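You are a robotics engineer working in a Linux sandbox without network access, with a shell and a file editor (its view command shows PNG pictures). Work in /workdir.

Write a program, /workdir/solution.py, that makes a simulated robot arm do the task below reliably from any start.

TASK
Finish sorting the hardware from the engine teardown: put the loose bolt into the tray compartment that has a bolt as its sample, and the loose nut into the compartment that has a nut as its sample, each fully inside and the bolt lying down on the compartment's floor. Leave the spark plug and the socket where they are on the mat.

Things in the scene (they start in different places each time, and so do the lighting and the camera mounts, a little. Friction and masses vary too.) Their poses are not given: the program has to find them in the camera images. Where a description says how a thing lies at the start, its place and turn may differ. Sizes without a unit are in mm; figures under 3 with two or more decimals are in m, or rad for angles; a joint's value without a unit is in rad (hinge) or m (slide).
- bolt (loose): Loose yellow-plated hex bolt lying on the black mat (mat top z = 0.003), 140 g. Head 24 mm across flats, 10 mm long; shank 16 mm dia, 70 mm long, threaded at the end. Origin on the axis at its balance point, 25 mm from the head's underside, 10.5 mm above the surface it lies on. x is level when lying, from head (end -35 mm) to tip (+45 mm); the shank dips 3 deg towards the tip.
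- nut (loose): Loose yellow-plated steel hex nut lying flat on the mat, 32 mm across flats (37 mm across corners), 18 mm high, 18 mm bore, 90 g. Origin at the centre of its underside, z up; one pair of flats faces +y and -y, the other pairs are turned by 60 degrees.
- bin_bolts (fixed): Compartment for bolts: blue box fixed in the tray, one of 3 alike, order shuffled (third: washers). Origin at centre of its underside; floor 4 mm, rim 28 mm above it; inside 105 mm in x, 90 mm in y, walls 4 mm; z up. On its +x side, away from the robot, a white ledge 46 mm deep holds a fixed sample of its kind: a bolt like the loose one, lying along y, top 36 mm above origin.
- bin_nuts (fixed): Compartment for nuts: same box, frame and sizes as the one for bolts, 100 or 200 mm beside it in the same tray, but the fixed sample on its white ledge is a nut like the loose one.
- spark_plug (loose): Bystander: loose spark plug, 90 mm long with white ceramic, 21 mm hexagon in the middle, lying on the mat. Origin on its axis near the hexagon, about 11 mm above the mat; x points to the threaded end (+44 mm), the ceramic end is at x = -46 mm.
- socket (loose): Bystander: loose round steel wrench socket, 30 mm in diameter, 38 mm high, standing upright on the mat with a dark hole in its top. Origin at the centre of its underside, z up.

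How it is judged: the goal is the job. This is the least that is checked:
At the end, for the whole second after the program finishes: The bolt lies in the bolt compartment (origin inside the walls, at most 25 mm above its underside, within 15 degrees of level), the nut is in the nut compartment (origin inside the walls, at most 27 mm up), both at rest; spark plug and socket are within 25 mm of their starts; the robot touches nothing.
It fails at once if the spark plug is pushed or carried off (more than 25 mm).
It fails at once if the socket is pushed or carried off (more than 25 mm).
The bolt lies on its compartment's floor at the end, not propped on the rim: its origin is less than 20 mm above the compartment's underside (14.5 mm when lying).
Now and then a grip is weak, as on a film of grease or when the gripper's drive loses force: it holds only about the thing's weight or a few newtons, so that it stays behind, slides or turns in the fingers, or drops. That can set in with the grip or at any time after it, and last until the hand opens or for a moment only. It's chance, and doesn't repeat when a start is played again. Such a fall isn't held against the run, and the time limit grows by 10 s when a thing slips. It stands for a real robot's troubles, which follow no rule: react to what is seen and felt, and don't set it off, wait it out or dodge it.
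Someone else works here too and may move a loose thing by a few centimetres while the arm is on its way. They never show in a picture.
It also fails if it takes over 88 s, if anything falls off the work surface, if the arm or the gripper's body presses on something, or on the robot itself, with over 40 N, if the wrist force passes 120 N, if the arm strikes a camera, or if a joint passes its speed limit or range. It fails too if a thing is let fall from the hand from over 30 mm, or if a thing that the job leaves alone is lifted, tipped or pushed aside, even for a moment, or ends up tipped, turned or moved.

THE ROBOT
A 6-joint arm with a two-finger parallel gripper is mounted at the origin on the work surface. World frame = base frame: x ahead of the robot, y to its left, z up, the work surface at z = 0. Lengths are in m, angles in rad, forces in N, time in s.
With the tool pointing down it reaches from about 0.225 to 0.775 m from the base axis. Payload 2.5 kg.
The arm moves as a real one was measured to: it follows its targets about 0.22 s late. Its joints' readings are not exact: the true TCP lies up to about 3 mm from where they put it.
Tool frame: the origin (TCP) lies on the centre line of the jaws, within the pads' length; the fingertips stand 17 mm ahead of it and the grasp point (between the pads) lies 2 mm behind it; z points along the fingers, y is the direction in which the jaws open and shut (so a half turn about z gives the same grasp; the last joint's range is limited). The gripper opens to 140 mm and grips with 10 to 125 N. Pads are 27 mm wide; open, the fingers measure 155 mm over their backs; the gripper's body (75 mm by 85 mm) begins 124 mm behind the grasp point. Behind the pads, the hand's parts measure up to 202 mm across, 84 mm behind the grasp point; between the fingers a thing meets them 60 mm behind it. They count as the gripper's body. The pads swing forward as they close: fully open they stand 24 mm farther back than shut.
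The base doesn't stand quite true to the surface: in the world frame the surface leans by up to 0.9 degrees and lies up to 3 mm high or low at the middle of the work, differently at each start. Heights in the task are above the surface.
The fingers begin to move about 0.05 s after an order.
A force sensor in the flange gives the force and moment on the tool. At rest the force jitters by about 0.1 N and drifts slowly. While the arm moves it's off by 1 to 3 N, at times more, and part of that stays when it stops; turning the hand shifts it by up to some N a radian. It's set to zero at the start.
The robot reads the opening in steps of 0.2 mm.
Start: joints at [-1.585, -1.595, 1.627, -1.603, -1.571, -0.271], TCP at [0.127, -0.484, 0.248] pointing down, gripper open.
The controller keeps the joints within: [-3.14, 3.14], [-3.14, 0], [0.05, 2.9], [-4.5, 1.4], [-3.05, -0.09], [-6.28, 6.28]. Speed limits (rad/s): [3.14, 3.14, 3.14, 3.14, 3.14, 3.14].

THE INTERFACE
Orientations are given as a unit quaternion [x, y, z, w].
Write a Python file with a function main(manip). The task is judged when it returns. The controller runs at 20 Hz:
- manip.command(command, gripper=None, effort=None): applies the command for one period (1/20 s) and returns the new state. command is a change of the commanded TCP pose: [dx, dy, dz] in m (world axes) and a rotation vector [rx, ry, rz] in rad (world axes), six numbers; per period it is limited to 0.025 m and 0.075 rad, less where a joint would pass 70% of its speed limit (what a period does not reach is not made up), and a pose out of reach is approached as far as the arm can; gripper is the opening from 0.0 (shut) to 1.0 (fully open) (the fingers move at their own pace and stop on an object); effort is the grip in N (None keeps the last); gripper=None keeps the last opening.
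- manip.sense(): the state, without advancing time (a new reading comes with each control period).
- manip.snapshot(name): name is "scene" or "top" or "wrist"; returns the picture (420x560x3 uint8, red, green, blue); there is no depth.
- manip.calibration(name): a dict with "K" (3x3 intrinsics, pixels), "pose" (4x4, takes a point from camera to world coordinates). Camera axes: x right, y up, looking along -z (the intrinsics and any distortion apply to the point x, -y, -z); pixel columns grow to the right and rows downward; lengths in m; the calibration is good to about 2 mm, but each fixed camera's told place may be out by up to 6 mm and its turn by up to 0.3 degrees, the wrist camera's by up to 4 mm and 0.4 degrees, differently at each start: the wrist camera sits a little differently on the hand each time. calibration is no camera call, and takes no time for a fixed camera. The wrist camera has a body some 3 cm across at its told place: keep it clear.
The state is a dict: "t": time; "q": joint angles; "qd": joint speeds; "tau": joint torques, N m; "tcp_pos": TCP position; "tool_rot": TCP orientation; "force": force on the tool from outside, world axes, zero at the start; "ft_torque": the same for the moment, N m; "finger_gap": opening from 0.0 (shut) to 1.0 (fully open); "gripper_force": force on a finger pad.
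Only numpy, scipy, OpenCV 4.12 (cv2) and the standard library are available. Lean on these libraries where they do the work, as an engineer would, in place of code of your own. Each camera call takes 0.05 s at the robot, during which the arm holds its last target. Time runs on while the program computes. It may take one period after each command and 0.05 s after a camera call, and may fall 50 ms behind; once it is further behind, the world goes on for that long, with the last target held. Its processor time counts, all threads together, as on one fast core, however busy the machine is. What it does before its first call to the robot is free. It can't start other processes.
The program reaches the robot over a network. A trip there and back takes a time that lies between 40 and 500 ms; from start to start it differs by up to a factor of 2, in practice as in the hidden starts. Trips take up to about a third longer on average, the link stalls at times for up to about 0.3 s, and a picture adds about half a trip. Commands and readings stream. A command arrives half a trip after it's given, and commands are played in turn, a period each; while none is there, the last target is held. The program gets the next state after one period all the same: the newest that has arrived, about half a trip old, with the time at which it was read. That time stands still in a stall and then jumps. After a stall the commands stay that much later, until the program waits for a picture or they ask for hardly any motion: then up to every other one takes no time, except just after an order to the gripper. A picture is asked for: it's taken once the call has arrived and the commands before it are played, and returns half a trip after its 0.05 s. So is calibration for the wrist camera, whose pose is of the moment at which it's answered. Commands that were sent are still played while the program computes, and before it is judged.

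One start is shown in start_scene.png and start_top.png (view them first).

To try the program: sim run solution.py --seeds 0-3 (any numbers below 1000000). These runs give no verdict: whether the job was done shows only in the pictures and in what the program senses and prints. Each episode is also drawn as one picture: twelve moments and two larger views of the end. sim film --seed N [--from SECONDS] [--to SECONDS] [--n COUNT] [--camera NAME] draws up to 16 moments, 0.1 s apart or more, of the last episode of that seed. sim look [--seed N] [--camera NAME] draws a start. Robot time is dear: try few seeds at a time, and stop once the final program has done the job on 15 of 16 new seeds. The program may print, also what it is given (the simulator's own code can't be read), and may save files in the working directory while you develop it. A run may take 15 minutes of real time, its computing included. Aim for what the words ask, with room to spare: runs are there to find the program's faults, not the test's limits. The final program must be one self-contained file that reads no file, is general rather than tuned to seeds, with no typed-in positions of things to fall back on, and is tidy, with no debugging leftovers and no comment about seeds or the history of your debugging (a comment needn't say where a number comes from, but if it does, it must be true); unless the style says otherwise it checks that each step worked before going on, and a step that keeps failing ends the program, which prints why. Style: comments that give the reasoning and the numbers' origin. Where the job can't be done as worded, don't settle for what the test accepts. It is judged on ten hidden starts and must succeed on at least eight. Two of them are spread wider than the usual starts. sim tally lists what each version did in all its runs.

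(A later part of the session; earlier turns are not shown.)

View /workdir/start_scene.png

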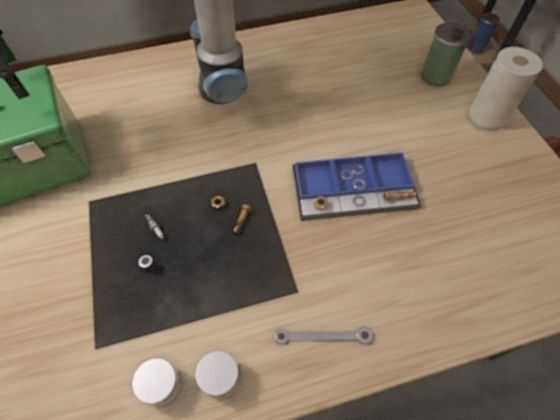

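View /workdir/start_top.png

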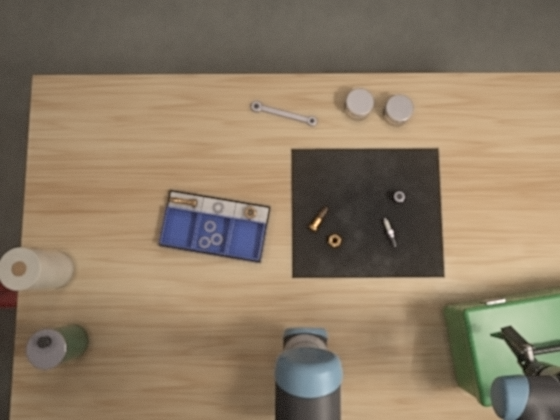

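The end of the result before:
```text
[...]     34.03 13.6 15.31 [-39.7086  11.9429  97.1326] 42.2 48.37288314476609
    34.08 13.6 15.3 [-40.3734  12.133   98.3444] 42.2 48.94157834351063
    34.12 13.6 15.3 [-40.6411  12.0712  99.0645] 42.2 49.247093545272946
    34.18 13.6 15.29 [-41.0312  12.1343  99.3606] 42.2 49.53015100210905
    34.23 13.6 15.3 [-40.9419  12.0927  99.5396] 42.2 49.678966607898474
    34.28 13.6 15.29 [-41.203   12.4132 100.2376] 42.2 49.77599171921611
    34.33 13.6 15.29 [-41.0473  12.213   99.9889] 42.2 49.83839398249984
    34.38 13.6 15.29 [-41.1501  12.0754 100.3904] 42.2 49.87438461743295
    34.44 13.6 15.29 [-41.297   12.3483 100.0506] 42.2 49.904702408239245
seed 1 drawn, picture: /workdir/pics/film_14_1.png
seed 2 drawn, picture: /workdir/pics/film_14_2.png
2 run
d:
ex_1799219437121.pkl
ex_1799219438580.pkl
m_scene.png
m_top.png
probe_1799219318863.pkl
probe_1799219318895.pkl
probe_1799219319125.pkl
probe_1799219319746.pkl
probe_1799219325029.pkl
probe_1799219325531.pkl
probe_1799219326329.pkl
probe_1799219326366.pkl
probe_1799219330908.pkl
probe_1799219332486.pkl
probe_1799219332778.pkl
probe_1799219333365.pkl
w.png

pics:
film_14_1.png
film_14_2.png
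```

```bash
cd /workdir; cat > mont2.py <<'E'
import pickle,glob,cv2,numpy as np
for k,f in enumerate(sorted(glob.glob('d/ex_*.pkl'))):
    out,log=pickle.load(open(f,'rb'))
    ims=[o[1][...,::-1].copy() for o in out[2:]]
    for i,o in zip(ims,out[2:]): cv2.putText(i,o[0],(5,20),0,0.6,(0,0,255),2)
    cv2.imwrite(f'd/e{k}.png',np.vstack([np.hstack(ims[i:i+3]) for i in (0,3,6,9)]))
E
python3 mont2.py
```

View /workdir/d/e0.png

View /workdir/d/e1.png

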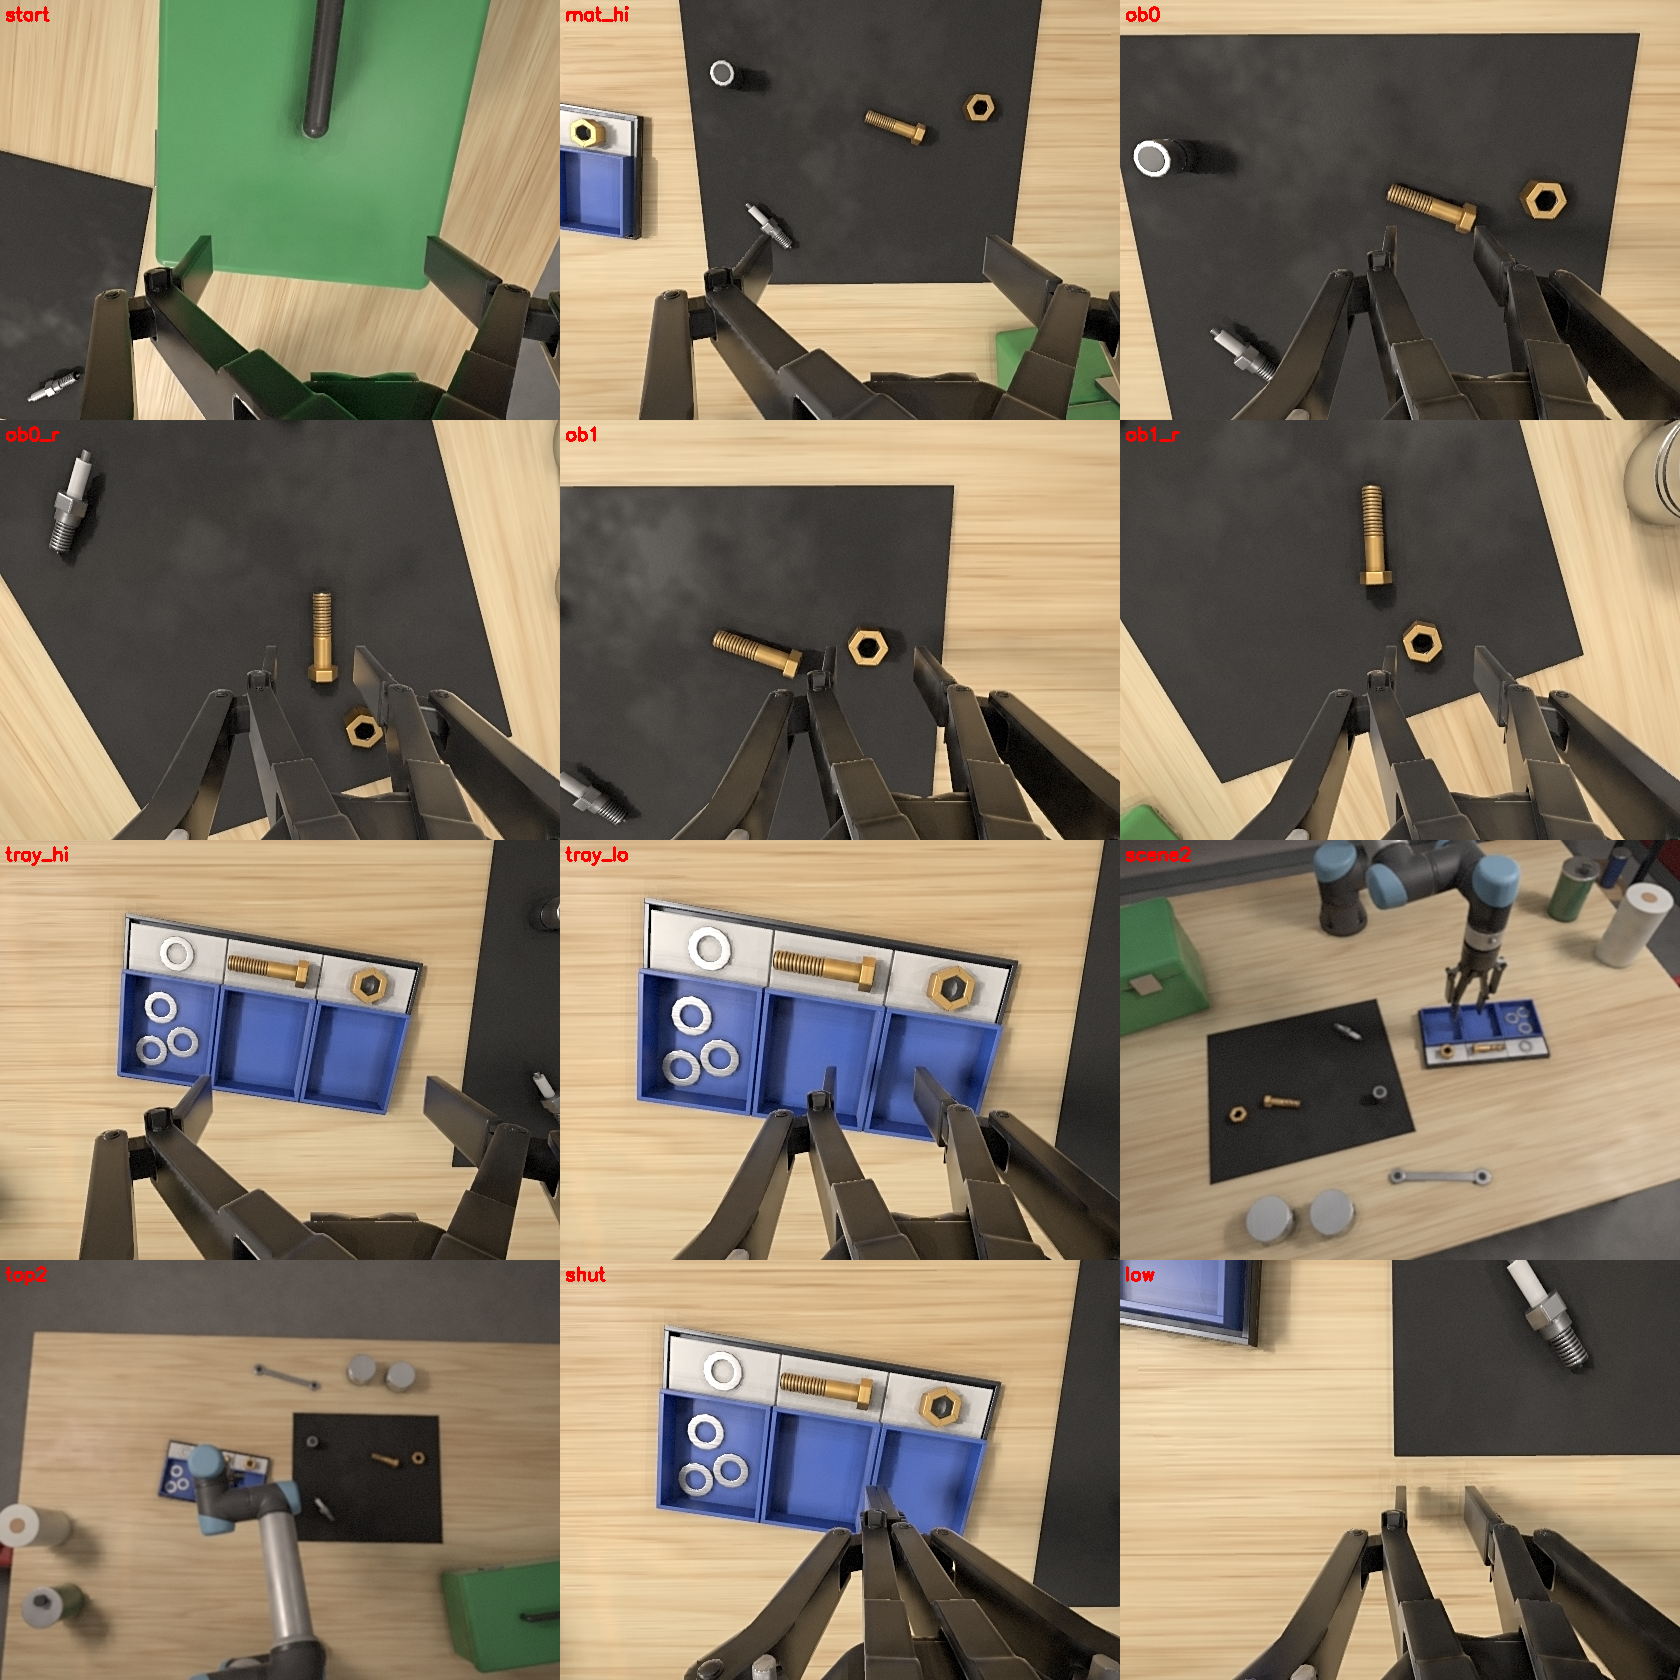

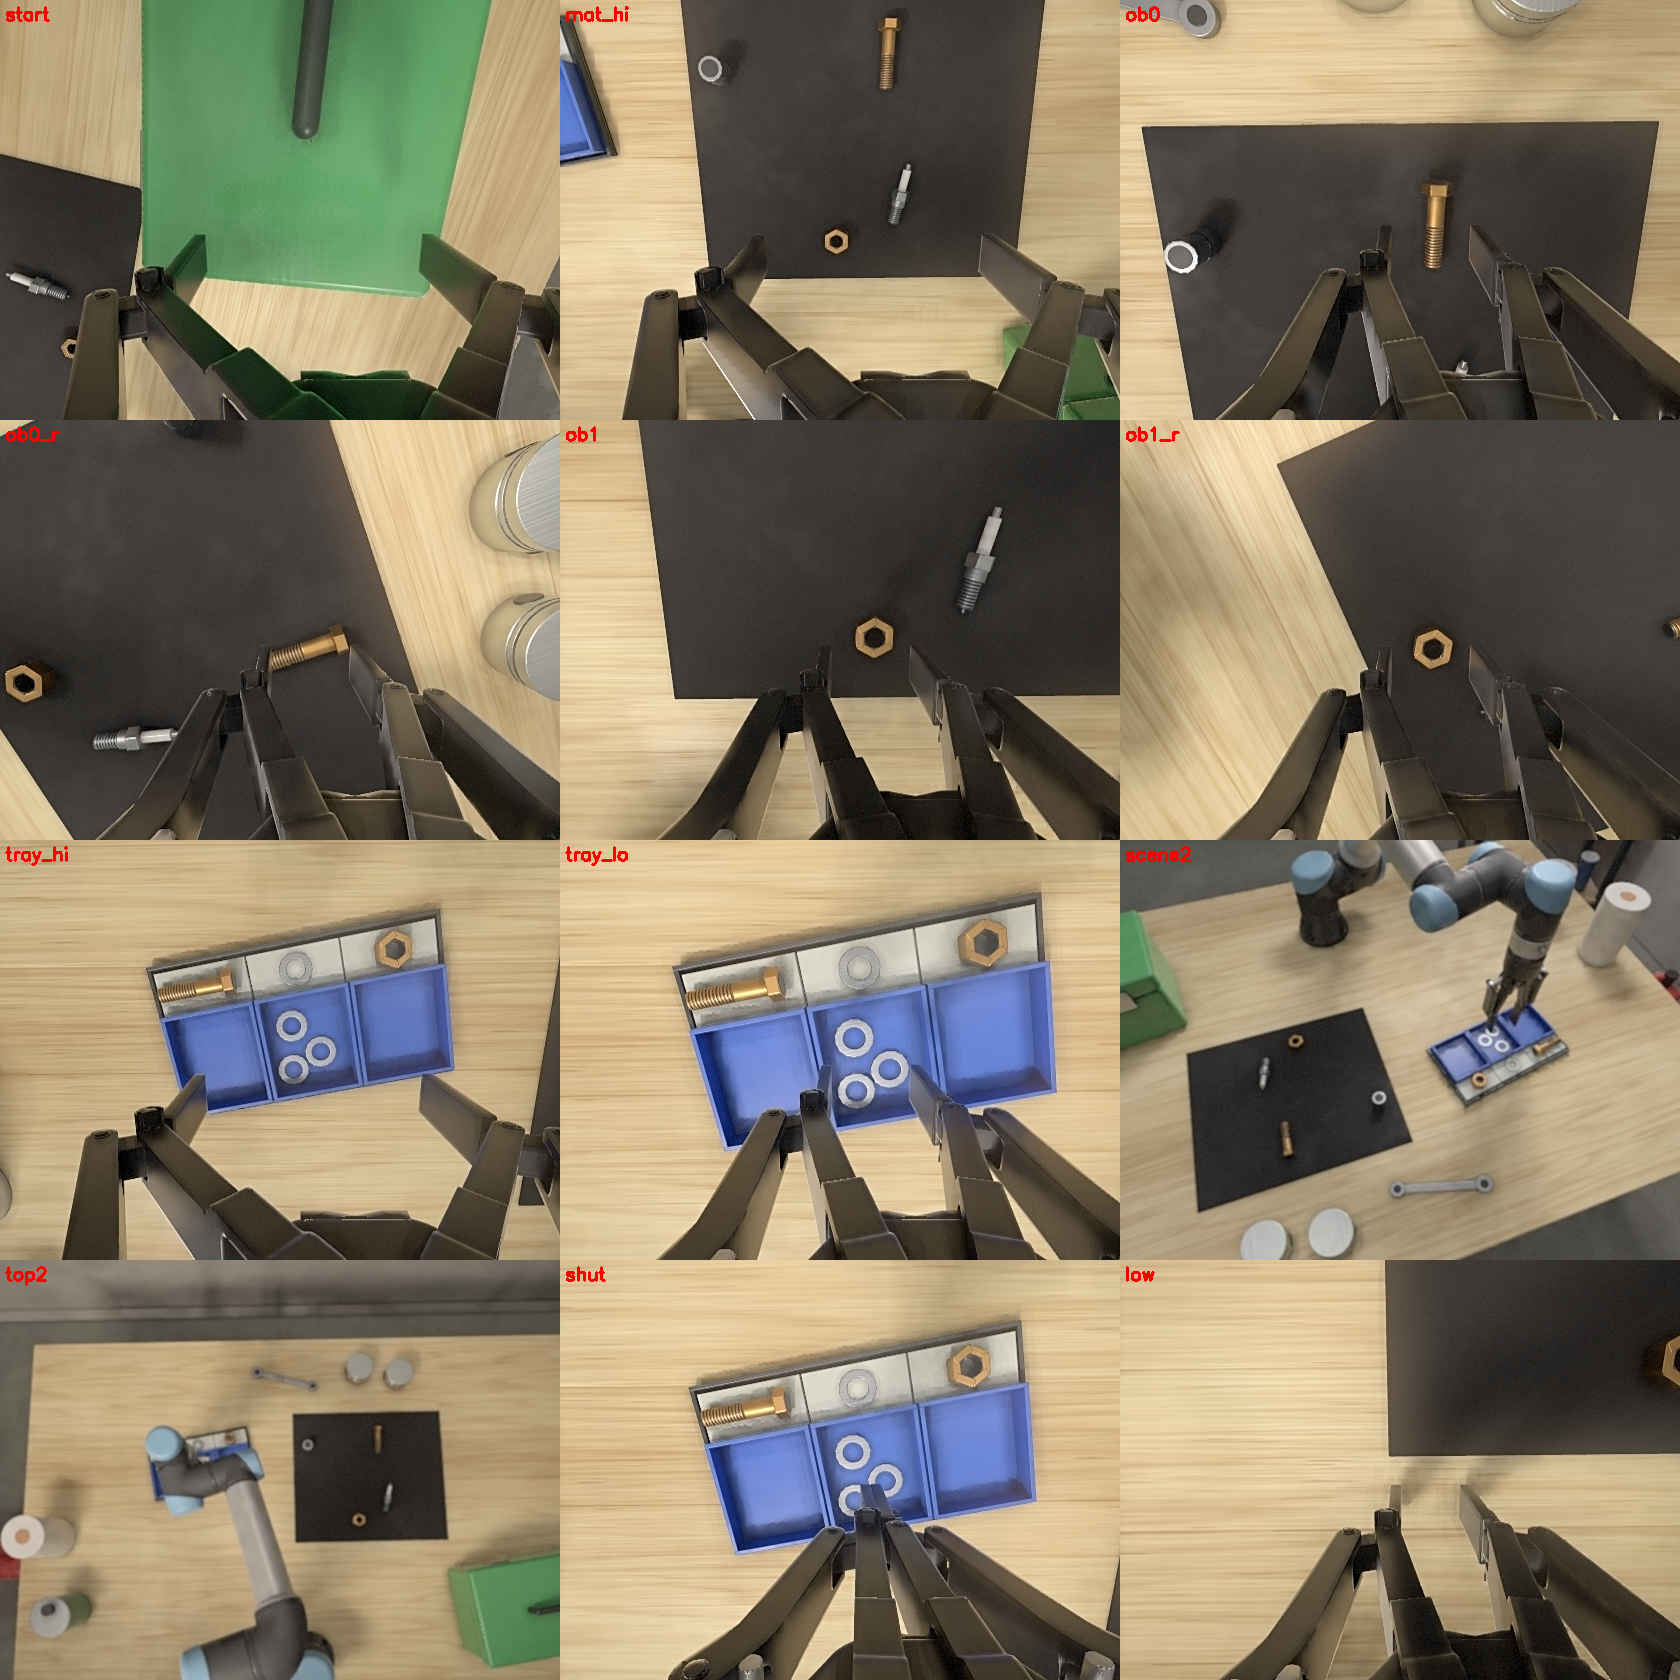

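```bash
cd /workdir; cat > z.py <<'E'
import pickle,glob,cv2,numpy as np
from scipy.spatial.transform import Rotation as Ro
np.set_printoptions(precision=4,suppress=True)
fs=sorted(glob.glob('d/probe*.pkl'))
rows=[]
for f in fs:
    d=pickle.load(open(f,'rb')); im=d['wrist'][0][...,::-1]
    rows.append(np.hstack([im[220:310,160:235],im[220:310,405:500]]))
M=np.vstack([np.hstack(rows[i:i+3]) for i in (0,3,6,9)])
cv2.imwrite('d/f.png',cv2.resize(M,None,fx=3,fy=3,interpolation=cv2.INTER_CUBIC))
s=d['s'];T=np.eye(4);T[:3,:3]=Ro.from_quat(s['tool_rot']).as_matrix();T[:3,3]=s['tcp_pos']
print(np.linalg.inv(T)@d['wrist'][1]['pose'])
ims=[]
for f in sorted(glob.glob('d/ex_*.pkl')):
    out,log=pickle.load(open(f,'rb'))
    for tag,im,c,s in out:
        if tag in('top','scene','top2','scene2'):continue
        T[:3,:3]=Ro.from_quat(s['tool_rot']).as_matrix();T[:3,3]=s['tcp_pos']
        X=np.linalg.inv(T)@c['pose'];print(tag,X[:3,3]*1e3,Ro.from_matrix(X[:3,:3]).as_rotvec())
        if tag=='tray_lo': ims.append(cv2.resize(im[40:320,60:510,::-1],None,fx=3,fy=3,interpolation=cv2.INTER_CUBIC))
cv2.imwrite('d/t.png',np.vstack(ims))
E
python3 z.py
```

View /workdir/d/f.png

View /workdir/d/t.png

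```text
[[ 0.0003  0.9736  0.2283  0.0766]
 [ 1.     -0.0002 -0.0004 -0.0241]
 [-0.0004  0.2283 -0.9736 -0.2075]
 [ 0.      0.      0.      1.    ]]
start [  76.6435  -24.119  -207.4599] [2.0995 2.0989 0.2424]
mat_hi [  76.642   -24.1249 -207.4599] [2.0995 2.0989 0.2424]
ob0 [  76.6457  -24.1203 -207.4627] [2.0995 2.0989 0.2424]
ob0_r [  76.6479  -24.1229 -207.4529] [2.0995 2.0989 0.2424]
ob1 [  76.6432  -24.1246 -207.461 ] [2.0995 2.0989 0.2424]
ob1_r [  76.6434  -24.1227 -207.4613] [2.0995 2.0989 0.2424]
tray_hi [  76.6421  -24.1205 -207.4537] [2.0995 2.0989 0.2424]
tray_lo [  76.6411  -24.1227 -207.4612] [2.0995 2.0989 0.2424]
shut [  76.642   -24.1229 -207.4576] [2.0995 2.0989 0.2424]
low [  76.6443  -24.1207 -207.4596] [2.0995 2.0989 0.2424]
touch [  76.6419  -24.1206 -207.4594] [2.0995 2.0989 0.2424]
start [  76.6463  -24.1256 -207.4573] [2.0995 2.0989 0.2424]
mat_hi [  76.6441  -24.1211 -207.4593] [2.0995 2.0989 0.2424]
ob0 [  76.6447  -24.1247 -207.4591] [2.0995 2.0989 0.2424]
ob0_r [  76.6472  -24.122  -207.4571] [2.0995 2.0989 0.2424]
ob1 [  76.6477  -24.1216 -207.4586] [2.0995 2.0989 0.2424]
ob1_r [  76.6442  -24.1184 -207.4628] [2.0995 2.0989 0.2424]
tray_hi [  76.6495  -24.1148 -207.4502] [2.0995 2.0989 0.2424]
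tray_lo [  76.6457  -24.1228 -207.4606] [2.0995 2.0989 0.2424]
shut [  76.6447  -24.1225 -207.4508] [2.0995 2.0989 0.2424]
low [  76.6501  -24.1195 -207.4638] [2.0995 2.0989 0.2424]
touch [  76.6466  -24.1217 -207.4576] [2.0995 2.0989 0.2424]
```

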